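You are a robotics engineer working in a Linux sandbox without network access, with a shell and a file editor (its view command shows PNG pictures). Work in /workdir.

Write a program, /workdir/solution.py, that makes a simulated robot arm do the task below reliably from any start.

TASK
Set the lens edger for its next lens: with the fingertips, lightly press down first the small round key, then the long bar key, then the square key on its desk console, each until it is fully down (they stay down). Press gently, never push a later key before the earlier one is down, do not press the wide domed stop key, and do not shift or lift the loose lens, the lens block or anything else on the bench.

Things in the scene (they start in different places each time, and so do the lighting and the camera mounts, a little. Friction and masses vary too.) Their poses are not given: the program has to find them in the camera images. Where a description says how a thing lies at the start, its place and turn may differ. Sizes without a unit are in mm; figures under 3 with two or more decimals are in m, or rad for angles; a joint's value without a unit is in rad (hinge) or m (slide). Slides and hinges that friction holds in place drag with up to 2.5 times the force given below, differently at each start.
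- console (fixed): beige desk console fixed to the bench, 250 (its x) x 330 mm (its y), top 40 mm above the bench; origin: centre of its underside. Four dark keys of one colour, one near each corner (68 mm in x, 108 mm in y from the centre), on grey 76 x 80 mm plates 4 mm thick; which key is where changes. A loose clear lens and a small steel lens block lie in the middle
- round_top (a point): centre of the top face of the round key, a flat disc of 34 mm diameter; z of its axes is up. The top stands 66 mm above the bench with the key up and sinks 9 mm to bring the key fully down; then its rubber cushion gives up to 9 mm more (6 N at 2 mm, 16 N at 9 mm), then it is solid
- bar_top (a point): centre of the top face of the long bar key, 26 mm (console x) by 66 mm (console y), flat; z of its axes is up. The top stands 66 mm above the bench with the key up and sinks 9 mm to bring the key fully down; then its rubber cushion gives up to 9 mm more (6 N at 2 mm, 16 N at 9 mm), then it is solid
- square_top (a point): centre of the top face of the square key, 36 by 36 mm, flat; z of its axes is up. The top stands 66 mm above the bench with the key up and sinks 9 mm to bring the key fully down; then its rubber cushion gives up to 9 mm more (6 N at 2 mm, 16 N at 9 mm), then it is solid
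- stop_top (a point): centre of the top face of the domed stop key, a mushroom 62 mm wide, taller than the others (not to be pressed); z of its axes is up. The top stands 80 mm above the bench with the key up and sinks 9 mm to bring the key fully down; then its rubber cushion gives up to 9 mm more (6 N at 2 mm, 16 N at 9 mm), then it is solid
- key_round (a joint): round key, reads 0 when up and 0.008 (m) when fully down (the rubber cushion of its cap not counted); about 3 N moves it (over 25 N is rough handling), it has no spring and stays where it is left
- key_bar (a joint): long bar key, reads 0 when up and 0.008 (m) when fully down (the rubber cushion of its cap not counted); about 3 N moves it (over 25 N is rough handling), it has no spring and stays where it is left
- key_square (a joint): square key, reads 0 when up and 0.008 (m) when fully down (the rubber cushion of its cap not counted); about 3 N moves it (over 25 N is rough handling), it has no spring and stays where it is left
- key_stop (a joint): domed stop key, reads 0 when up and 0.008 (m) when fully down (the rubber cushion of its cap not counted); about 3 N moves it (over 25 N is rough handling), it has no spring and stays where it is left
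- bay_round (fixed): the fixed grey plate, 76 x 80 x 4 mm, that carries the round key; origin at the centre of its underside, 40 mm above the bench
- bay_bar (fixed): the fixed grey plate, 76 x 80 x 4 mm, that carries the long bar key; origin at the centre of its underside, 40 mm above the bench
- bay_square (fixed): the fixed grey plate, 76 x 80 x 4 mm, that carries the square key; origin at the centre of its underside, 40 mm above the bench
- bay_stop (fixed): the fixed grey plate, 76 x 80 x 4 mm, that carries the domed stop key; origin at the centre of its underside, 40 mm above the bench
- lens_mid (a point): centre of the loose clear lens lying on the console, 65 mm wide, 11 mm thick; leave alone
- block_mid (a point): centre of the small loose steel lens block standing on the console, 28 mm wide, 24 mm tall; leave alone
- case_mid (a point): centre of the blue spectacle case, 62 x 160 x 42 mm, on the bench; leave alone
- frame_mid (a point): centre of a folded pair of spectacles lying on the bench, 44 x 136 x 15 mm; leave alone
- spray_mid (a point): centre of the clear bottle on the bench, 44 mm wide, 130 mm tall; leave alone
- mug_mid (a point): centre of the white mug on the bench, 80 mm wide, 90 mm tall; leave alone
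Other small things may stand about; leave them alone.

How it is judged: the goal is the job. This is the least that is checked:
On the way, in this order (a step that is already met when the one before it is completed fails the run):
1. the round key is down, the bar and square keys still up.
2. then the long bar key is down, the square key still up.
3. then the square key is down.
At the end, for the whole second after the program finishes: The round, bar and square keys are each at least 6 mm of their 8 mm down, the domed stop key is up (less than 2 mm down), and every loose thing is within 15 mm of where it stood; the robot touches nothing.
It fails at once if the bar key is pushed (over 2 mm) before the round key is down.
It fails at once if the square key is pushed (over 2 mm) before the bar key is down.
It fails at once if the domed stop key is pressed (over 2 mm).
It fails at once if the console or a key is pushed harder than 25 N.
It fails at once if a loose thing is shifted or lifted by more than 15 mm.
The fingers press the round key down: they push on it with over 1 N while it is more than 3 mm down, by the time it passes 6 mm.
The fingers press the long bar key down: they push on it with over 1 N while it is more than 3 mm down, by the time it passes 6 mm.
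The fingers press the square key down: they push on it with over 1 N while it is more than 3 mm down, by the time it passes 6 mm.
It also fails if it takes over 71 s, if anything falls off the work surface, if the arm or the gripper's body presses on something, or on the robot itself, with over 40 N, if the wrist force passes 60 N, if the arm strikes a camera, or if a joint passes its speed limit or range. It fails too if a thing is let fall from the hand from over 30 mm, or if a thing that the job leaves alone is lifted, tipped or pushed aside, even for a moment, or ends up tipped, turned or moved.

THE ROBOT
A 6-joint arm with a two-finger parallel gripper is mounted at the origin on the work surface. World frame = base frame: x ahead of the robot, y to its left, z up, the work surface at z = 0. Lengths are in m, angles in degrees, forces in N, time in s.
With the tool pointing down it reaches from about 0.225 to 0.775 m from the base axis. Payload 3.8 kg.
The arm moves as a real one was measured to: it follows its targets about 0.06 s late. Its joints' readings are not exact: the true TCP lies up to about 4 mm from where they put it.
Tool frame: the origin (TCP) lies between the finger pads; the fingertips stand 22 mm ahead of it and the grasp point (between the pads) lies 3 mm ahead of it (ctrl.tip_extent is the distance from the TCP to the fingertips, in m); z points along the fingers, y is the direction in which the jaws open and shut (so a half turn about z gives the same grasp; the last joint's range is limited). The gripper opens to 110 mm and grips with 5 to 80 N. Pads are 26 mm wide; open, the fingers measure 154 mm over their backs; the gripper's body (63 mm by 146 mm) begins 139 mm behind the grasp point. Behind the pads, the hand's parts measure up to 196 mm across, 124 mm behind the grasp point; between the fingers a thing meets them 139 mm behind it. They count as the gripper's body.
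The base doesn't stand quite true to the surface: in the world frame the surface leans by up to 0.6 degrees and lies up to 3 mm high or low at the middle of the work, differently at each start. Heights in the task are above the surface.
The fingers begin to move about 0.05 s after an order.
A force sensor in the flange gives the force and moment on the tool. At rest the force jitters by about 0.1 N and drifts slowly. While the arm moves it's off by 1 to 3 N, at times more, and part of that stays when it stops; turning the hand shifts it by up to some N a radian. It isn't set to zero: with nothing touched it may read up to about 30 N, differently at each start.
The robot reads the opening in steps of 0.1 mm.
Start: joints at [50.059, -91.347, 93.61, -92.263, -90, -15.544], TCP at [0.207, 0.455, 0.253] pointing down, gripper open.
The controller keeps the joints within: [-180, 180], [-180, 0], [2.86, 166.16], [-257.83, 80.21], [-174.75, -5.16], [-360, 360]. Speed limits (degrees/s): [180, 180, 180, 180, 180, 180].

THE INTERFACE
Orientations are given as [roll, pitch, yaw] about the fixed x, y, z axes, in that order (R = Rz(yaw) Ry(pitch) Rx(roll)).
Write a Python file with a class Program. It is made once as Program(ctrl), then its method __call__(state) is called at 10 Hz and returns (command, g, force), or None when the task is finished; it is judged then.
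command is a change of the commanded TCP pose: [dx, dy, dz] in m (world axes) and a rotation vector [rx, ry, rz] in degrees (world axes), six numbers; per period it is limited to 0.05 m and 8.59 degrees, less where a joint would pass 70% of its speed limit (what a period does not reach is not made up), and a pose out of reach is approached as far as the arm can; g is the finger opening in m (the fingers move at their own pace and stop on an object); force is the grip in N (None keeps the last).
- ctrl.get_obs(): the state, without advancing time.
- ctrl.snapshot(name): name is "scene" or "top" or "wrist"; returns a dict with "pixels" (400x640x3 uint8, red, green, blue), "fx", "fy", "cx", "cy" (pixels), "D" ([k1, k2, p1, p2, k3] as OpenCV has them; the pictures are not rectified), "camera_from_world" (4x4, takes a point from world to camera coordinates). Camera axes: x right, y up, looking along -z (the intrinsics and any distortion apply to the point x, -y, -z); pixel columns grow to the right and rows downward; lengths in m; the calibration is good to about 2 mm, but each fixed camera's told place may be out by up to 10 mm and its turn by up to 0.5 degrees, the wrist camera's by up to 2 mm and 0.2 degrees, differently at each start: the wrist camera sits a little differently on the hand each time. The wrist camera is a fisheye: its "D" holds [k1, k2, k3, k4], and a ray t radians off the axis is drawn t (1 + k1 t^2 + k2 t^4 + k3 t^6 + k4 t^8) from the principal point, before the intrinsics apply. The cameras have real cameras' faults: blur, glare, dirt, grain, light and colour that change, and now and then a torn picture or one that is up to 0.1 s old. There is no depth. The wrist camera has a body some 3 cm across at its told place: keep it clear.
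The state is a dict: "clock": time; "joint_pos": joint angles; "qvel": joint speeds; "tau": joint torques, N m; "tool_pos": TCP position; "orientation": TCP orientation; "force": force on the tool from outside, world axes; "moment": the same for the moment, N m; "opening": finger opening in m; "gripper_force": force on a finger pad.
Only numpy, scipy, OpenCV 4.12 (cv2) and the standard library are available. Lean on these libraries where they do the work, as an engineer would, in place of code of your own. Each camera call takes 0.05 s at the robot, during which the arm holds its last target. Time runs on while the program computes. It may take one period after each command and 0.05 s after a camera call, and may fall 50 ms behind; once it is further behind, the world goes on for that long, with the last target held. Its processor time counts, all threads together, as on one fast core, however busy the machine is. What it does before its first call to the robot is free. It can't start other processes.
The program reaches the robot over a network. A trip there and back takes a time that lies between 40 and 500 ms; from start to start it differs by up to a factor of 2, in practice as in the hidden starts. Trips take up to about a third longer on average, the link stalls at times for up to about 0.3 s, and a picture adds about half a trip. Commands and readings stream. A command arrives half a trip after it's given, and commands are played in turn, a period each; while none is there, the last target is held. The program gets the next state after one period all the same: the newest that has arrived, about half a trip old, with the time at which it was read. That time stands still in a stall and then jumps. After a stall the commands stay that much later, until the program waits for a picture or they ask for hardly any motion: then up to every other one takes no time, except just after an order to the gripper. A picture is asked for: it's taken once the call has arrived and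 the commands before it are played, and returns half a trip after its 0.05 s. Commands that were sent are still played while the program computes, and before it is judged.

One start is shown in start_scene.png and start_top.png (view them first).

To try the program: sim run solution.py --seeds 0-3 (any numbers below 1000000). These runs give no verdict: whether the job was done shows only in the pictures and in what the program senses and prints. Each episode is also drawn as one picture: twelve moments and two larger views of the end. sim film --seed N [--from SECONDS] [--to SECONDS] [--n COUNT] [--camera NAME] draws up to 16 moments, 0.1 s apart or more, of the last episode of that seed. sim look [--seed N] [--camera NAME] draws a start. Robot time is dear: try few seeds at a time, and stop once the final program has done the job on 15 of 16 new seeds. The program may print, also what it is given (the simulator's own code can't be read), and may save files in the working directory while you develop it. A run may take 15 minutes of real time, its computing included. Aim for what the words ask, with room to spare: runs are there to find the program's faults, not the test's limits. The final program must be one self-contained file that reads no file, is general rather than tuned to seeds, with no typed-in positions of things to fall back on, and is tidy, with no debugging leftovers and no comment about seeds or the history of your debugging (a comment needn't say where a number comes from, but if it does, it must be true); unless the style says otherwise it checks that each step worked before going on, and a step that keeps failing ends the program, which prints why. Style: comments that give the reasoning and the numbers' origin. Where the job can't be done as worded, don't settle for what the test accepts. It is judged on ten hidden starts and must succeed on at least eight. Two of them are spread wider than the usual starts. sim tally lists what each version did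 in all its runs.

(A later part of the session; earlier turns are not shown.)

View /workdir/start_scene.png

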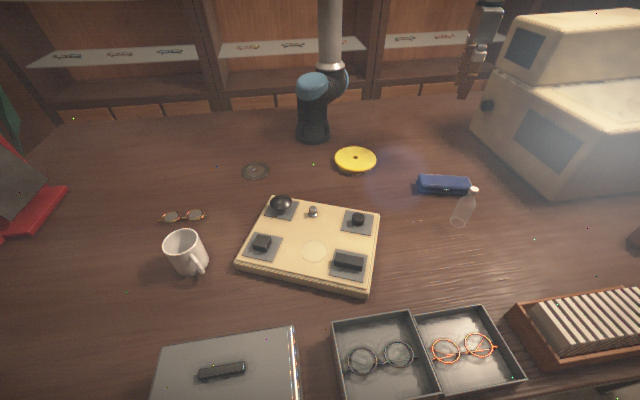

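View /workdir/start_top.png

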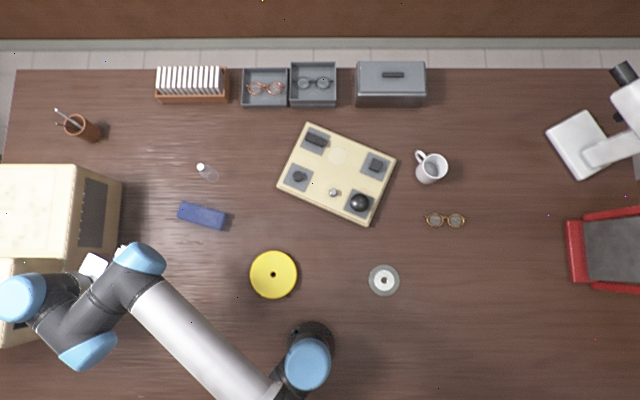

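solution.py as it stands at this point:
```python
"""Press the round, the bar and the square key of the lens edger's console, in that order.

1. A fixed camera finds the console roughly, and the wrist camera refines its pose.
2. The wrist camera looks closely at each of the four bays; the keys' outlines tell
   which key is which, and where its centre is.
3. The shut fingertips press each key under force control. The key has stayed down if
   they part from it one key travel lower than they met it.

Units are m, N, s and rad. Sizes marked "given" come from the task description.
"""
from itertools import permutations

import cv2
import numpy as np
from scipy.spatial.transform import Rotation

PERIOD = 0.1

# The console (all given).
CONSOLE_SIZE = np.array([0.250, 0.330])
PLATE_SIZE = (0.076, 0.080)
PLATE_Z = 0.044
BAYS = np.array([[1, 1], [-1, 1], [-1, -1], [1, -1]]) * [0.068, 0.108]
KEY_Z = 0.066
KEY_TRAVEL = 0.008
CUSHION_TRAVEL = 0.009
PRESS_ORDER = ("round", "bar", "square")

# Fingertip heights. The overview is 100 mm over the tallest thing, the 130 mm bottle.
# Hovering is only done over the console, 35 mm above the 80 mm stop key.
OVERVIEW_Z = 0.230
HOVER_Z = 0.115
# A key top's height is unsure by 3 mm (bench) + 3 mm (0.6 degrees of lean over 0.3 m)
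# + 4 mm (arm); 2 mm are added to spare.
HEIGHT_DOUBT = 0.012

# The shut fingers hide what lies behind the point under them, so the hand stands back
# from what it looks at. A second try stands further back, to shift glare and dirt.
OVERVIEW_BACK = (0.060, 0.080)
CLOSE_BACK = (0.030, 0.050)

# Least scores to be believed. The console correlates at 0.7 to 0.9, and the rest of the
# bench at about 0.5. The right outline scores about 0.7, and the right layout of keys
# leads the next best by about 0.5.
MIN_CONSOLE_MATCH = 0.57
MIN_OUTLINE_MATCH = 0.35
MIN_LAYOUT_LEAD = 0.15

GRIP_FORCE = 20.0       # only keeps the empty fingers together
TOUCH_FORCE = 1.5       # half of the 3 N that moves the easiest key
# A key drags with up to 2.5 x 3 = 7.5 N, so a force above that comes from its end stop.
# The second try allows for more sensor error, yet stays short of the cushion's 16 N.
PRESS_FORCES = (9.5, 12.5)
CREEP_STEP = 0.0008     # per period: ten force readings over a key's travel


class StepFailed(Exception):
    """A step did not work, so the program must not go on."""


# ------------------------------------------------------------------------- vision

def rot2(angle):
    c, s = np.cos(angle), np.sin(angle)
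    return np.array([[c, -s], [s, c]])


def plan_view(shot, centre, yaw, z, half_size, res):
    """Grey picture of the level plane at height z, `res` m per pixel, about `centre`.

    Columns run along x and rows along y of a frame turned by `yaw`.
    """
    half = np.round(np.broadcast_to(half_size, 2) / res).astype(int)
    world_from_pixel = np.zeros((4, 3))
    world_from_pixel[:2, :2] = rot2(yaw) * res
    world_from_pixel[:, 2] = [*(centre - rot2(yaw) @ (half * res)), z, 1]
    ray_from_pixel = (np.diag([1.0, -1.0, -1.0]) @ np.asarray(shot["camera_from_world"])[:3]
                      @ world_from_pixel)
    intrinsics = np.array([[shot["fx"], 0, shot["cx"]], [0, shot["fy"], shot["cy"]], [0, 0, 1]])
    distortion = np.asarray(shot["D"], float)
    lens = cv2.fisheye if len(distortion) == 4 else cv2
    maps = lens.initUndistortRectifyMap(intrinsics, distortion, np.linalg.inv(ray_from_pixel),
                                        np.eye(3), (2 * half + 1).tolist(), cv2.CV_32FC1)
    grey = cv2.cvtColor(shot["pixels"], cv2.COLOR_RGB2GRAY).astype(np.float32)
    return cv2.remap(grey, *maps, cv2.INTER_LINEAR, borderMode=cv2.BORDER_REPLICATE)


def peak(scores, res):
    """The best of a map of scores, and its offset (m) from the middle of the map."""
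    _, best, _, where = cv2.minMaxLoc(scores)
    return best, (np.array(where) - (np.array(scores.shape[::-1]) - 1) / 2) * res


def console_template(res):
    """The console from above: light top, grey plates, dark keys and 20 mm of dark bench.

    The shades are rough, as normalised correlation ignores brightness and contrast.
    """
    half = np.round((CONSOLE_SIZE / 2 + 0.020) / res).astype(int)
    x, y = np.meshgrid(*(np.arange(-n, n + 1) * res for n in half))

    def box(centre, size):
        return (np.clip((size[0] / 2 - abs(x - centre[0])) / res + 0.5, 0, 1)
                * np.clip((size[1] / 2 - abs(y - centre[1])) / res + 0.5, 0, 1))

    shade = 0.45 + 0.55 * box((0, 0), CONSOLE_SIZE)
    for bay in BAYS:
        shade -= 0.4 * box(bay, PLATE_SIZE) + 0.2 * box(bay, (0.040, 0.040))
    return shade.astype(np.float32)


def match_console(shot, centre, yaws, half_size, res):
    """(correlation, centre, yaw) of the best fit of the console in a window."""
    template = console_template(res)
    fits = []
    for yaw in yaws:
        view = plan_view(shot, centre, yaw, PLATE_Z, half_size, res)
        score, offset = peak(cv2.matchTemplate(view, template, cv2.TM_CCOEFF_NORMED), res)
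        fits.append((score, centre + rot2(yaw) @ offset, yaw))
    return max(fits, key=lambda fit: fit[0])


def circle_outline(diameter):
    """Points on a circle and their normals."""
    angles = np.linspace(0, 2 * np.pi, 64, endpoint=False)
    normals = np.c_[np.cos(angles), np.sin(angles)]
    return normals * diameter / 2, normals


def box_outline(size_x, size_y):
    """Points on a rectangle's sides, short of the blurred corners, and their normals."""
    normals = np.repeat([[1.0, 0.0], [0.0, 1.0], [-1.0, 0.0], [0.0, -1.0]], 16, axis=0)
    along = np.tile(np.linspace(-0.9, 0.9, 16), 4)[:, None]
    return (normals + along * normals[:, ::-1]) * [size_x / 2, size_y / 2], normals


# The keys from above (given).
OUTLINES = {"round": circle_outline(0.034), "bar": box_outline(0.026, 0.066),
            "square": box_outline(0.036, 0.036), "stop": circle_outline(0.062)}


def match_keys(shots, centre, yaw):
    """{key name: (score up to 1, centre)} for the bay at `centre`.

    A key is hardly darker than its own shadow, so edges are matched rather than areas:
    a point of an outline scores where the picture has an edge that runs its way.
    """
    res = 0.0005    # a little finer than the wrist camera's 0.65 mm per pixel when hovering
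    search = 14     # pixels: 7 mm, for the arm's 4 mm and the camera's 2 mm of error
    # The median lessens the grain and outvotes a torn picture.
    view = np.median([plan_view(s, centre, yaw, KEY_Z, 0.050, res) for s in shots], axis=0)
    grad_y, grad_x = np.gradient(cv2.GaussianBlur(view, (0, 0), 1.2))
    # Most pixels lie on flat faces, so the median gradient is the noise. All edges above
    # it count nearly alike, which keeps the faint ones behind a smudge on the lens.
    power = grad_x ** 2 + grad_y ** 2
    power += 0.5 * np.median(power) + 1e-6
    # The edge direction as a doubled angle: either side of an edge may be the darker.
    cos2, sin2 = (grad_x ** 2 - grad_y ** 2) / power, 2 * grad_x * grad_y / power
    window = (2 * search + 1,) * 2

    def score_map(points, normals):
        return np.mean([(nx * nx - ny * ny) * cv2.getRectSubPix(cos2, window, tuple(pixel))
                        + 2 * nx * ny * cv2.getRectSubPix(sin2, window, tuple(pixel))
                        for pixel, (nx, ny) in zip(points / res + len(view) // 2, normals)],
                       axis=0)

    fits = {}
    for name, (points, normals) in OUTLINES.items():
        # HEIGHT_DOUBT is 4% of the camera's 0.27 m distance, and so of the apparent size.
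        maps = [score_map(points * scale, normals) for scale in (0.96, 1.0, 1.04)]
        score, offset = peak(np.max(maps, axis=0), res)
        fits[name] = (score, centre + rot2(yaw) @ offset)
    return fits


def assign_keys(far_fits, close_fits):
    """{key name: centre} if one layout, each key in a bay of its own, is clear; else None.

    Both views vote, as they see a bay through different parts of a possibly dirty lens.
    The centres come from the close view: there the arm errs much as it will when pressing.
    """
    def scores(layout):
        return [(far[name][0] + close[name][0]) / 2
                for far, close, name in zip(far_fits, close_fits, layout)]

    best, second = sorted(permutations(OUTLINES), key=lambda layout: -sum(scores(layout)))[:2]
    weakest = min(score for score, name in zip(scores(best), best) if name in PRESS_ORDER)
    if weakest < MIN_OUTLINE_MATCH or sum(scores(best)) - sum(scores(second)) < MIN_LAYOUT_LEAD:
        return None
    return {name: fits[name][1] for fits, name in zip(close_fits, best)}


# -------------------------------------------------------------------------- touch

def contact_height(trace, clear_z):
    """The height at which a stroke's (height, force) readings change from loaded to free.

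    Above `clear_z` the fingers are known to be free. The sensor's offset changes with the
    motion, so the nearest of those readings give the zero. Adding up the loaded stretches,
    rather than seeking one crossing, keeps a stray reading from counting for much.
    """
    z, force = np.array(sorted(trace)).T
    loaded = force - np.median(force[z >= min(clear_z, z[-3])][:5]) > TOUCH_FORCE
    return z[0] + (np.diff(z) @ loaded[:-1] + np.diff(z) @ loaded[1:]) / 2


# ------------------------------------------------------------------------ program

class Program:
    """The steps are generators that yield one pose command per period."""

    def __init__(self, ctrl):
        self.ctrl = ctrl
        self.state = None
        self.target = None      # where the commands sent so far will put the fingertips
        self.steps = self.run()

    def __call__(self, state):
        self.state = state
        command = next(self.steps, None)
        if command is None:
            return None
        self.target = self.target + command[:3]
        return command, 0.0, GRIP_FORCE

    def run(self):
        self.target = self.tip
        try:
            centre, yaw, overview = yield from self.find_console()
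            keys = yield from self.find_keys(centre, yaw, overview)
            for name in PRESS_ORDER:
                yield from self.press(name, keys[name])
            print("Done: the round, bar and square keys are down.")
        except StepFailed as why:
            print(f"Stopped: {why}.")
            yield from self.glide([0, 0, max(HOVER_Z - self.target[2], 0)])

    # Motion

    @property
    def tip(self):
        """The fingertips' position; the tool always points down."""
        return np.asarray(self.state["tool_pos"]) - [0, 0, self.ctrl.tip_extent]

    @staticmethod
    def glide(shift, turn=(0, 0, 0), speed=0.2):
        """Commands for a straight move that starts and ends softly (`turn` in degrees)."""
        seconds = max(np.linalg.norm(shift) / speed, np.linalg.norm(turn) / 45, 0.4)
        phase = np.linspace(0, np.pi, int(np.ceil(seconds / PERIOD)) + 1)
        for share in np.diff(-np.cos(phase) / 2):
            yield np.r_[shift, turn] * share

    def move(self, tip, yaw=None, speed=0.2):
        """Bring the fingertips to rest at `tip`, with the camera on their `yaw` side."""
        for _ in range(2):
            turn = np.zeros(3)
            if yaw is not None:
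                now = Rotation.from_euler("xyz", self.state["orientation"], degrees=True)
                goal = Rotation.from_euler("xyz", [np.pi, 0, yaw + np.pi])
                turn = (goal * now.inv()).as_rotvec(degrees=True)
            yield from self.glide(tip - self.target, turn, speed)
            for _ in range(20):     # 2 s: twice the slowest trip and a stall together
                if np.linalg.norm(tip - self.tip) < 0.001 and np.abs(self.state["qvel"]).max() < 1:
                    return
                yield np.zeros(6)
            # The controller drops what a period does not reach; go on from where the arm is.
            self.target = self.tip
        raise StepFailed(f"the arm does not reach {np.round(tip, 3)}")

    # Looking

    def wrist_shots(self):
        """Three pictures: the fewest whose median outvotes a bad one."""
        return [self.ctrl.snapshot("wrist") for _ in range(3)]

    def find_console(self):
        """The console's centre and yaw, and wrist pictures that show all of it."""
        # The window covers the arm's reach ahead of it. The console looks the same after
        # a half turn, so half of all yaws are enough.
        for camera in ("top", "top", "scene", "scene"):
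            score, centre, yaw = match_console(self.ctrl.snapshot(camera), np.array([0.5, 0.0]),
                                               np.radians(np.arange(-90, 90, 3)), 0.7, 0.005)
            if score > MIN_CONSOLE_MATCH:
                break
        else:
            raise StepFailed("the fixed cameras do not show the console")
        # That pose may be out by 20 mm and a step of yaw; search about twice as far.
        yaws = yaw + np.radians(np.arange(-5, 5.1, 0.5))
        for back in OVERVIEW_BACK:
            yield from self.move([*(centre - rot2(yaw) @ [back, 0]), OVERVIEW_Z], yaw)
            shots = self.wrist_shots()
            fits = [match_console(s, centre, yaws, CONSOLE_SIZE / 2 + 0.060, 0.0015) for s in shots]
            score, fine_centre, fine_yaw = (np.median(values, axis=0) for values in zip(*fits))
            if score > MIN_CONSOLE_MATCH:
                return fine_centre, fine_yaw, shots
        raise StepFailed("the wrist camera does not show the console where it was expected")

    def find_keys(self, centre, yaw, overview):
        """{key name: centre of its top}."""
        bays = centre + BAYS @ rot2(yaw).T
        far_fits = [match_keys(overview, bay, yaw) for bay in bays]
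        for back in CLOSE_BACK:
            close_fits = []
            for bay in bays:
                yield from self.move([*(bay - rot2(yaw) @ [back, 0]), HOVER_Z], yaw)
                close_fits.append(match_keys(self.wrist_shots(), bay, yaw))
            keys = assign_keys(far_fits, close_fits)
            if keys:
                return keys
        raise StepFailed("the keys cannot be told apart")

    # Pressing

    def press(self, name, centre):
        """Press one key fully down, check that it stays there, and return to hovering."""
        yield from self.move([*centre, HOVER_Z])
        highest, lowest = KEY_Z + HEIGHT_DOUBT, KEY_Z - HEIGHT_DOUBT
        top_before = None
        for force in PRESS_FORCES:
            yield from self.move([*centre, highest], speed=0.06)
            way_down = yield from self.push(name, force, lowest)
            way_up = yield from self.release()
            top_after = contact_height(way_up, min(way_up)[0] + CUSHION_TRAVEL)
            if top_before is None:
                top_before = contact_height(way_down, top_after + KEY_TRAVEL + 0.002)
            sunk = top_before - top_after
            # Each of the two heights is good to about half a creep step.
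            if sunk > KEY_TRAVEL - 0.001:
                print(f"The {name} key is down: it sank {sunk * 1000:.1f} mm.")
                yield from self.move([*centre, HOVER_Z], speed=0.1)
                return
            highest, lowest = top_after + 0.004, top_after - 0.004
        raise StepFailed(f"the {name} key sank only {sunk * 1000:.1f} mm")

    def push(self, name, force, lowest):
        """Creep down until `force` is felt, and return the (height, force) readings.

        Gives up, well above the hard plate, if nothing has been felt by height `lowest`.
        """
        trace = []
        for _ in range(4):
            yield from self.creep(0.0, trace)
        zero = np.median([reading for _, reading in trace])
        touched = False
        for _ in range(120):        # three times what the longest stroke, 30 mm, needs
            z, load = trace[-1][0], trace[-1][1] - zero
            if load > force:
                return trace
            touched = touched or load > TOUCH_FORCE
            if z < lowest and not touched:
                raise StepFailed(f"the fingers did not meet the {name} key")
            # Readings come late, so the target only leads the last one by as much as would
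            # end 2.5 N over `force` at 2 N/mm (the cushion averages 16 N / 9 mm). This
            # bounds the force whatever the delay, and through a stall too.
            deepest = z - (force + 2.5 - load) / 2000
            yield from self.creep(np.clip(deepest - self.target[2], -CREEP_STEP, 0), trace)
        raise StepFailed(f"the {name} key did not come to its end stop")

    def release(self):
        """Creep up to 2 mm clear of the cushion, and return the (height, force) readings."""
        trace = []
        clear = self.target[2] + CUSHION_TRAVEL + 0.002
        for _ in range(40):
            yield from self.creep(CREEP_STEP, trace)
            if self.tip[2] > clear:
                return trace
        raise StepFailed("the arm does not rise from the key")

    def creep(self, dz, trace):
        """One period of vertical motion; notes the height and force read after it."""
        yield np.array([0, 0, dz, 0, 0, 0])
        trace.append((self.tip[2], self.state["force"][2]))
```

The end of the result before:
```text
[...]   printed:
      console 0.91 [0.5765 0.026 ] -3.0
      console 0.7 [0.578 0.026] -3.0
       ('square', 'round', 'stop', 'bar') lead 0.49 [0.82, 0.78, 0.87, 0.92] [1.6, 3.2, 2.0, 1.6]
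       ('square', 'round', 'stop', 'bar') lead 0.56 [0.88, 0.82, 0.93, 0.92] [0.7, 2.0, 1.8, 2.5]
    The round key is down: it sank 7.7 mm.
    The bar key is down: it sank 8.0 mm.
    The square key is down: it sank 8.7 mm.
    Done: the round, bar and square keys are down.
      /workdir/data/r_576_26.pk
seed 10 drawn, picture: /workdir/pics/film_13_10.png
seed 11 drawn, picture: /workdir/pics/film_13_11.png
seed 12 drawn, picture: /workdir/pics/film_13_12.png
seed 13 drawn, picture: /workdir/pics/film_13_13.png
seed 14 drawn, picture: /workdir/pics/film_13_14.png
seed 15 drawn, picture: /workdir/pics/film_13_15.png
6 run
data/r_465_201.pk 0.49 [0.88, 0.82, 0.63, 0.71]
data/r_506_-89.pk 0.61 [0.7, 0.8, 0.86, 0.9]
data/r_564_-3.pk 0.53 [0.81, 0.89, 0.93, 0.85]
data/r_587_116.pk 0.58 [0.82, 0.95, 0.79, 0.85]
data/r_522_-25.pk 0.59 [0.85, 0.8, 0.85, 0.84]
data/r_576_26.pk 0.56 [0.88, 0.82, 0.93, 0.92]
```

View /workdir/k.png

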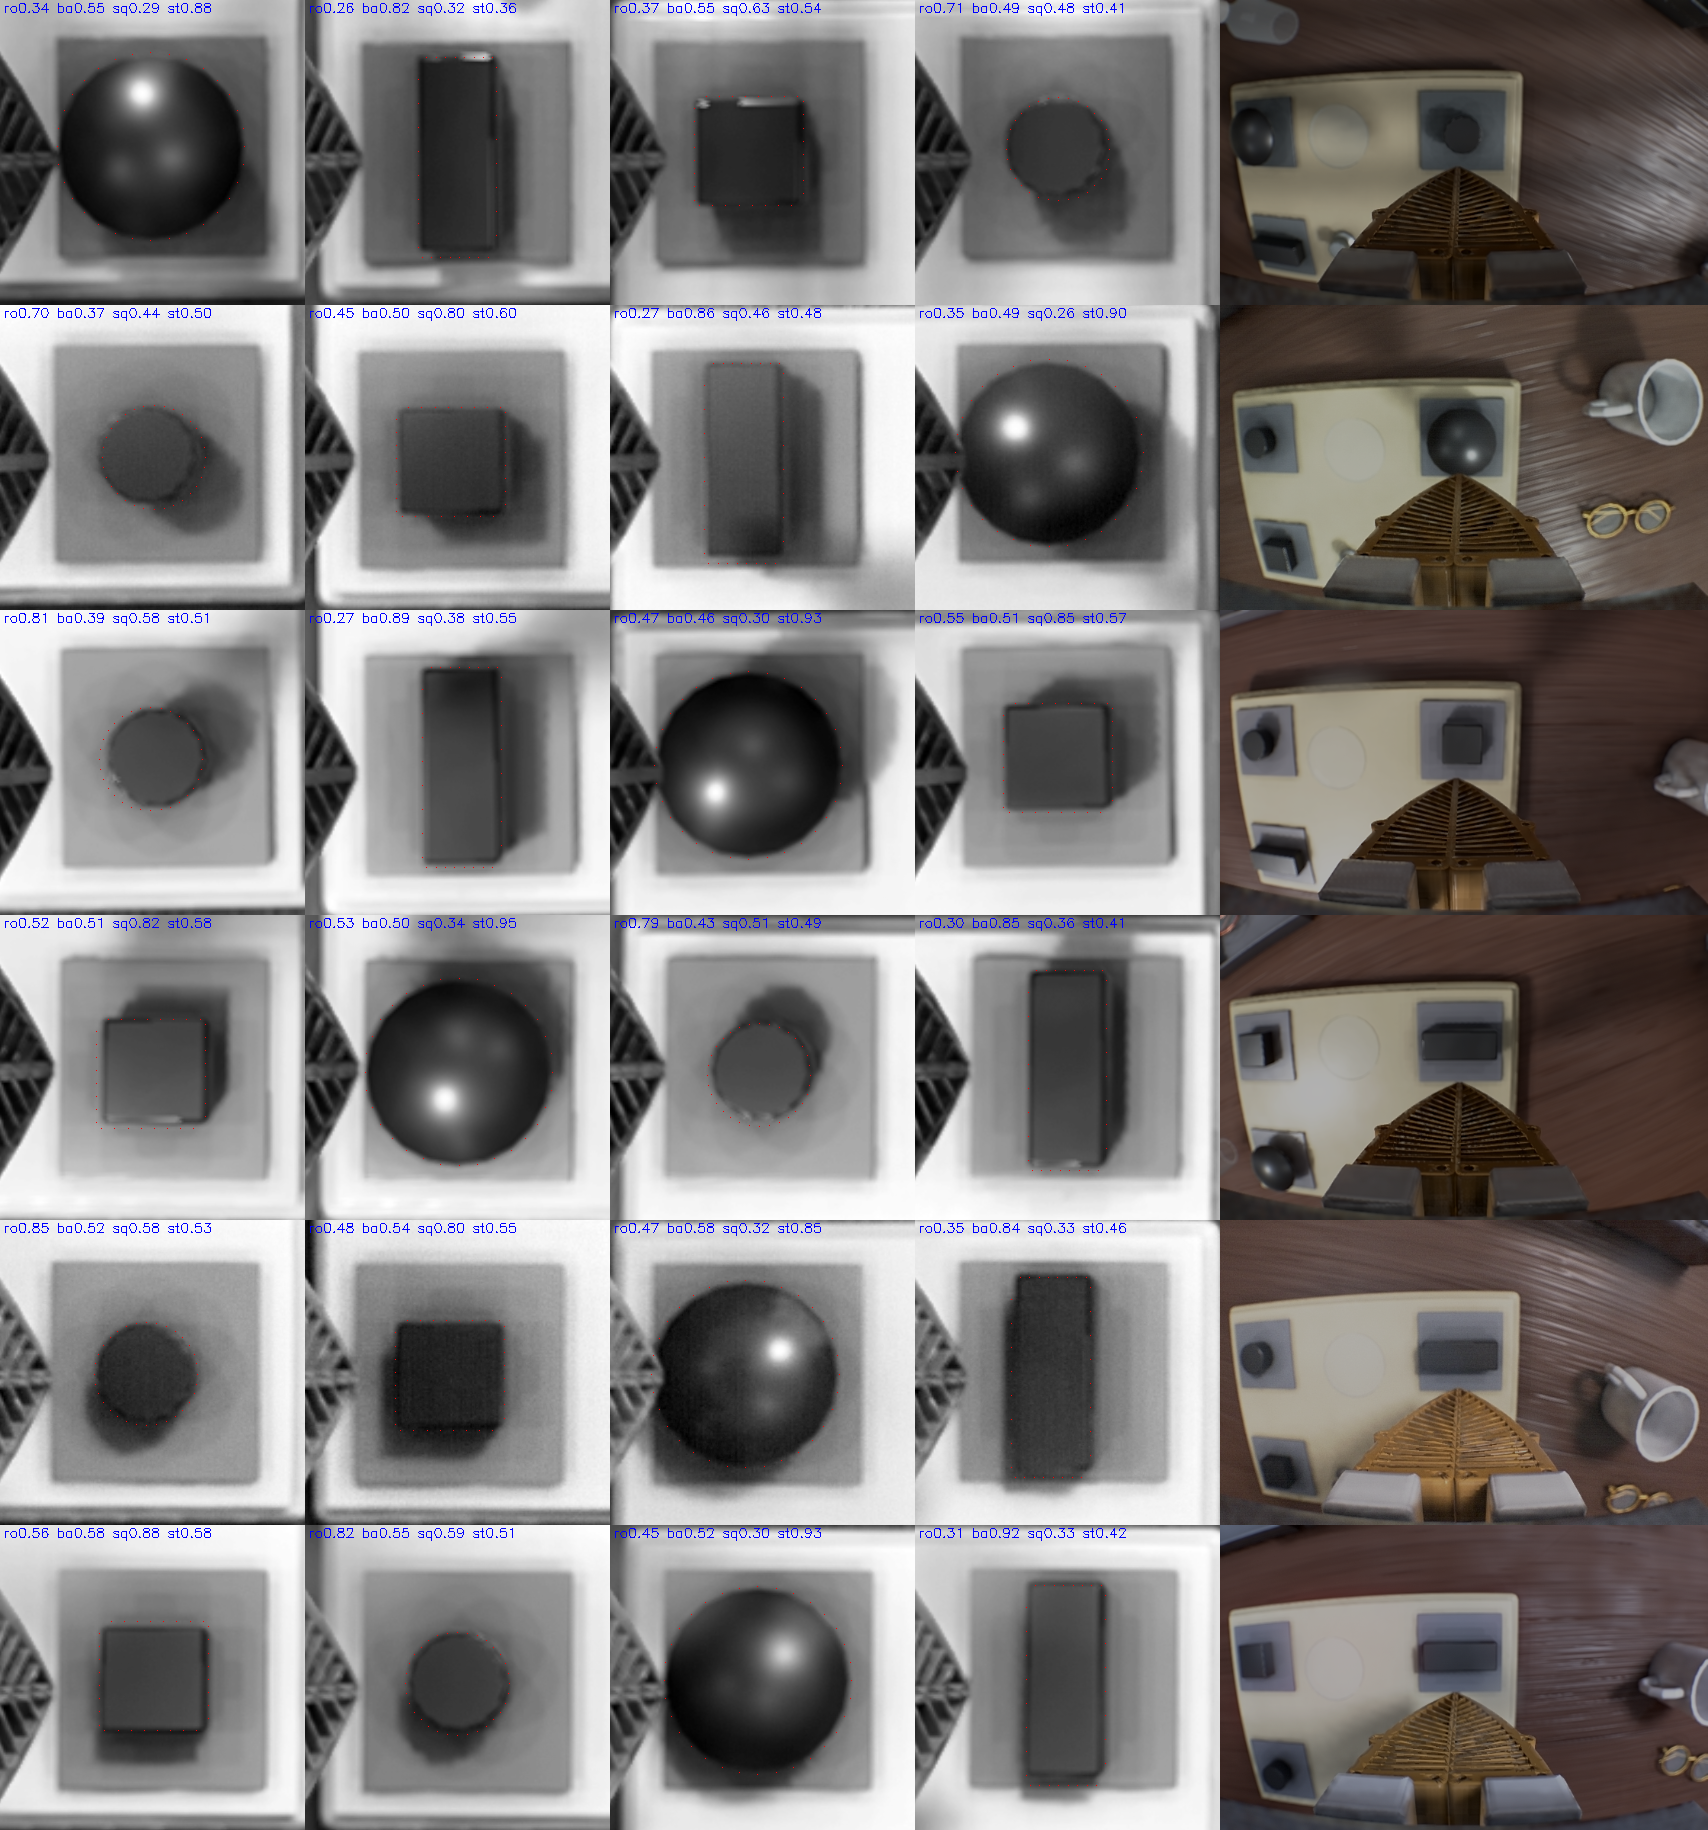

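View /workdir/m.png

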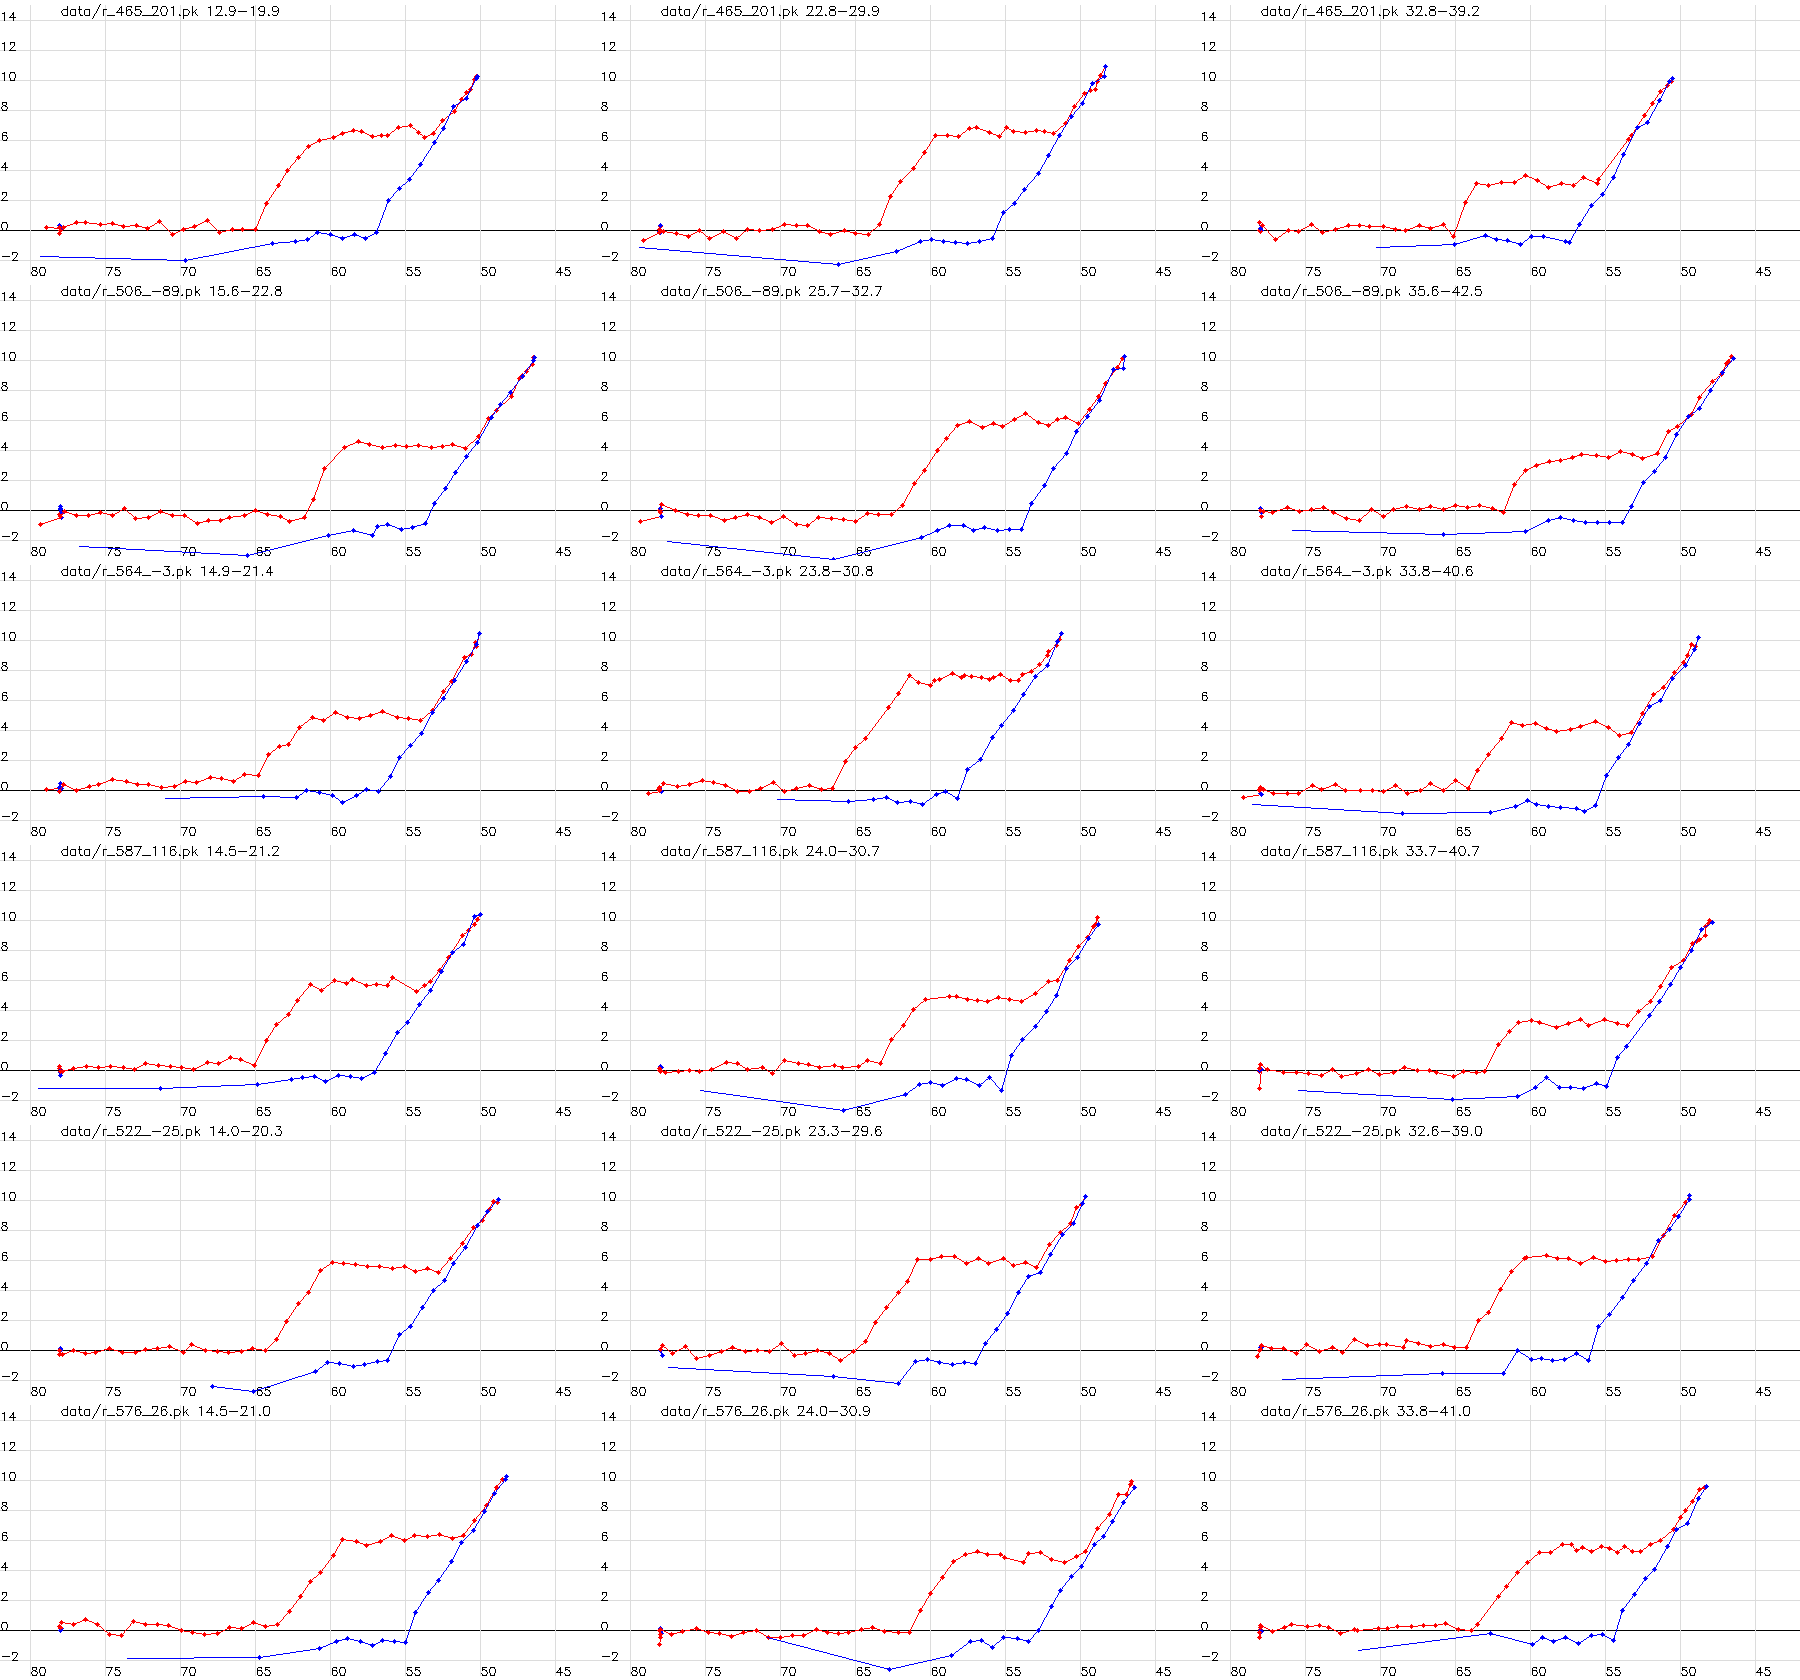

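```bash
cd /workdir; cat > exp2.py <<'E'
import pickle,glob
import solution as S
from solution import *
Ls=[pickle.load(open(f,'rb')) for f in sorted(glob.glob('data/r_*'))]
cv2.imwrite('m.png',np.vstack([np.hstack([L['con'][0][0][0]['pixels'],L['con'][1][0][0]['pixels']]) for L in Ls if L['con'][0][1][0]<.86])[...,::-1])
def mc(shot,centre,yaws,half,res,hp):
    def f(v): 
        k=int(hp/res)|1
        return v-cv2.blur(v,(k,k),borderType=cv2.BORDER_REPLICATE) if hp else v
    t=f(console_template(res)); F=[]
    for y in yaws:
        s,o=peak(cv2.matchTemplate(f(plan_view(shot,centre,y,PLATE_Z,half,res)),t,cv2.TM_CCOEFF_NORMED),res); F.append((s,centre+rot2(y)@o,y))
    return max(F,key=lambda a:a[0])
s=pickle.load(open('data/probe.pk','rb'))['top'];s['pixels']=s['pixels'].copy();s['pixels'][155:255,200:320]=s['pixels'][140,260]
for size in((.25,.33),(.244,.324),(.24,.32)):
  S.CONSOLE_SIZE=np.array(size)
  for hp in(0,.1):
    print(size,hp,'none %.2f'%mc(s,*Ls[-1]['con'][0][0][1:],hp)[0],*[np.round([mc(*L['con'][i][0],hp)[0] for L in Ls],2) for i in(0,1)])
E
python3 exp2.py
```

View /workdir/m.png

```text
(0.25, 0.33) 0 none 0.51 [0.84 0.89 0.92 0.73 0.91 0.85 0.91 0.91 0.92] [0.73 0.73 0.73 0.71 0.77 0.66 0.77 0.7  0.76]
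(0.25, 0.33) 0.1 none 0.35 [0.84 0.86 0.9  0.72 0.86 0.82 0.88 0.86 0.88] [0.69 0.69 0.71 0.65 0.64 0.6  0.64 0.61 0.65]
(0.244, 0.324) 0 none 0.52 [0.85 0.89 0.92 0.74 0.89 0.87 0.91 0.91 0.92] [0.77 0.78 0.77 0.75 0.84 0.72 0.83 0.76 0.83]
(0.244, 0.324) 0.1 none 0.34 [0.84 0.85 0.9  0.73 0.85 0.84 0.89 0.87 0.88] [0.75 0.77 0.78 0.71 0.75 0.7  0.74 0.71 0.76]
(0.24, 0.32) 0 none 0.55 [0.84 0.89 0.9  0.72 0.88 0.87 0.91 0.91 0.92] [0.8  0.81 0.8  0.78 0.88 0.76 0.87 0.8  0.86]
(0.24, 0.32) 0.1 none 0.35 [0.84 0.84 0.88 0.71 0.83 0.84 0.89 0.88 0.88] [0.79 0.81 0.82 0.75 0.82 0.77 0.8  0.78 0.82]
```

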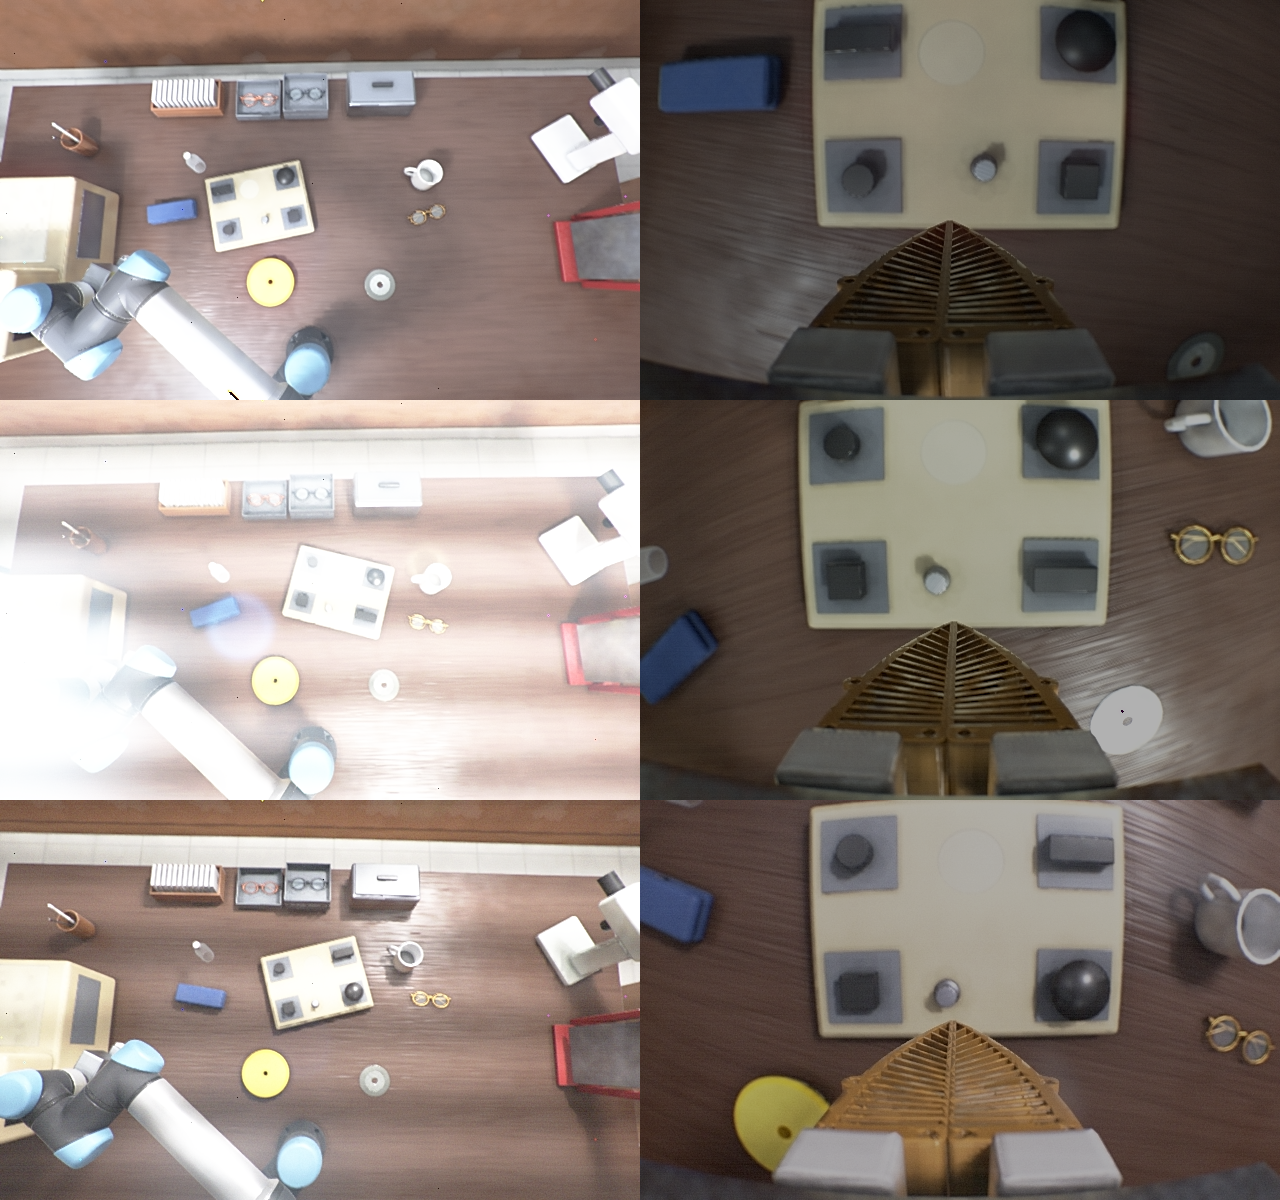

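```bash
cd /workdir; head -9 ed.py > ed2.py; cat >> ed2.py <<'E'
rep('''# The console (all given).
CONSOLE_SIZE = np.array([0.250, 0.330])
''','''# The console's top face as the wrist camera shows it: 5 mm inside the given outline.
CONSOLE_SIZE = np.array([0.240, 0.320])
# The rest of the console (given).
''')
rep('The overview is 100 mm over the tallest thing, the 130 mm bottle.','The overview is 110 mm over the tallest loose thing, the 130 mm bottle.')
rep('OVERVIEW_Z = 0.230','OVERVIEW_Z = 0.240')
rep('(0.060, 0.080)','(0.040, 0.060)')
span('# Least scores','\nGRIP_FORCE','''# Least scores to be believed. The console correlates at 0.7 to 0.9, and the rest of the
# bench at about 0.35. The right outline scores 0.6 to 0.9, and the right layout of keys
# leads the next best by about 0.5.
MIN_CONSOLE_MATCH = 0.5
MIN_OUTLINE_MATCH = 0.4
MIN_LAYOUT_LEAD = 0.15
''')
rep('''def match_console(''','''def even_light(view, res):
    """Remove glare and shade: changes of brightness over more than a plate's width."""
    width = int(0.1 / res) | 1
    return view - cv2.blur(view, (width, width), borderType=cv2.BORDER_REPLICATE)


def match_console(''')
rep('template = console_template(res)','template = even_light(console_template(res), res)')
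rep('view = plan_view(shot, centre, yaw, PLATE_Z, half_size, res)','view = even_light(plan_view(shot, centre, yaw, PLATE_Z, half_size, res), res)')
rep("search = 14     # pixels: 7 mm, for the arm's 4 mm and the camera's 2 mm of error","search = 18     # pixels: 9 mm, for errors of the arm (4), camera (2) and console fit (3)")
span('def contact_height','\n\n# ------------------------------------------------------------------------ program','''def contact_height(trace, clear_z):
    """Where a stroke's (height, force) readings change from loaded to free: (height, doubt).

    Above `clear_z` the fingers are known to be free. The sensor's offset changes with the
    motion, so the nearest of those readings give the zero. Adding up the loaded stretches,
    rather than seeking one crossing, keeps a stray reading from counting for much.
    The doubt is the spacing of the readings there, which a stall of the link widens.
    """
    z, force = np.array(sorted(trace)).T
    zero = np.median(force[z >= min(clear_z, z[-3])][:5])
    loaded = np.interp(np.linspace(z[0], z[-1], 500), z, force) > zero + TOUCH_FORCE
    height = z[0] + loaded.mean() * (z[-1] - z[0])
    return height, np.diff(z)[np.searchsorted(z[1:-1], height)]
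''')
span('            top_after = contact','                print(f"The {name}','''            top_after, doubt_after = contact_height(way_up, min(way_up)[0] + CUSHION_TRAVEL)
            if top_before is None:
                top_before, doubt_before = contact_height(way_down, top_after + KEY_TRAVEL + 0.002)
            sunk = top_before - top_after
            # Force noise of about 0.5 N is worth 0.3 mm of cushion at each end: allow 1 mm.
            if sunk > KEY_TRAVEL - max(0.001, doubt_before, doubt_after):
''')
span('        for camera in ("top"','            if score > MIN','''        window = np.array([0.5, 0.0]), np.radians(np.arange(-90, 90, 3)), 0.7
        for _ in range(3):
            # Either camera may be dazzled, so the clearer one is believed.
            fits = [match_console(self.ctrl.snapshot(camera), *window, 0.005)
                    for camera in ("top", "scene")]
            score, centre, yaw = max(fits, key=lambda fit: fit[0])
''')
rep('''out by 20 mm and a step of yaw; search about twice as far.
        yaws = yaw + np.radians(np.arange(-5, 5.1, 0.5))''','''out by 25 mm and a step of yaw; search about twice as far.
        yaws = yaw + np.radians(np.arange(-6, 6.1, 0.5))''')
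rep('CONSOLE_SIZE / 2 + 0.060','CONSOLE_SIZE / 2 + 0.070')
rep("Gives up, well above the hard plate, if nothing has been felt by height `lowest`.","Gives up if nothing has been felt by height `lowest`, so as not to run into the plate.")
rep("# three times what the longest stroke, 30 mm, needs","# about three times what a usual stroke of 30 mm needs")
rep("        yield from self.move([*centre, HOVER_Z])\n","        yield from self.move([*centre, HOVER_Z])\n        # The key's top lies between these heights.\n")
rep("            highest, lowest = top_after","            # For the second try its height is known by touch.\n            highest, lowest = top_after")
open('solution.py','w').write(s)
E
python3 ed2.py; cat solution.py devtail.py > dev.py
# fault test: top camera blinded, first press deliberately too weak
cat dev.py > fault.py; cat >> fault.py <<'E'
PRESS_FORCES=(2.2,12.5)
_P2=Program
class _C:
    def __init__(s,c): s.c=c; s.tip_extent=c.tip_extent
    def snapshot(s,n):
        d=dict(s.c.snapshot(n))
        if n=='top': d['pixels']=np.full_like(d['pixels'],255)
        return d
class Program(_P2):
    def __init__(s,c): super().__init__(_C(c))
E
sim run fault.py --seeds 2,6
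```

```text
seed 2: ran (58.1 s, 0.47 s of it while the program computed)
  peaks (forces smoothed over 0.04 s; joint_speed as a share of its limit): {'wrist_N': 14.39, 'joint_speed': 0.25}
  printed:
      console 0.0 [-0.02  0.56] -90.0
      console 0.77 [ 0.5236 -0.1037] -36.0
       ('bar', 'stop', 'round', 'square') lead 0.48 [0.81, 0.89, 0.78, 0.7] [2.2, 1.6, 1.1, 4.0]
       ('bar', 'stop', 'round', 'square') lead 0.53 [0.82, 0.9, 0.75, 0.73] [4.3, 1.1, 2.5, 2.7]
    The round key is down: it sank 8.3 mm.
    The bar key is down: it sank 7.9 mm.
    The square key is down: it sank 8.2 mm.
    Done: the round, bar and square keys are down.
      /workdir/data/r_-20_560.pk
seed 6: ran (53.25 s, 0.57 s of it while the program computed)
  peaks (forces smoothed over 0.04 s; joint_speed as a share of its limit): {'wrist_N': 14.23, 'joint_speed': 0.26}
  printed:
      console 0.0 [-0.02  0.56] -90.0
      console 0.74 [ 0.5036 -0.0411] -9.0
       ('square', 'stop', 'round', 'bar') lead 0.47 [0.63, 0.78, 0.67, 0.66] [1.1, 2.2, 1.6, 0.7]
       ('square', 'stop', 'round', 'bar') lead 0.59 [0.72, 0.89, 0.76, 0.75] [1.5, 1.5, 3.6, 2.7]
    The round key is down: it sank 8.2 mm.
    The bar key is down: it sank 7.7 mm.
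    The square key is down: it sank 8.3 mm.
    Done: the round, bar and square keys are down.
      /workdir/data/r_-20_560.pk
seed 2 drawn, picture: /workdir/pics/film_15_2.png
seed 6 drawn, picture: /workdir/pics/film_15_6.png
2 run
```

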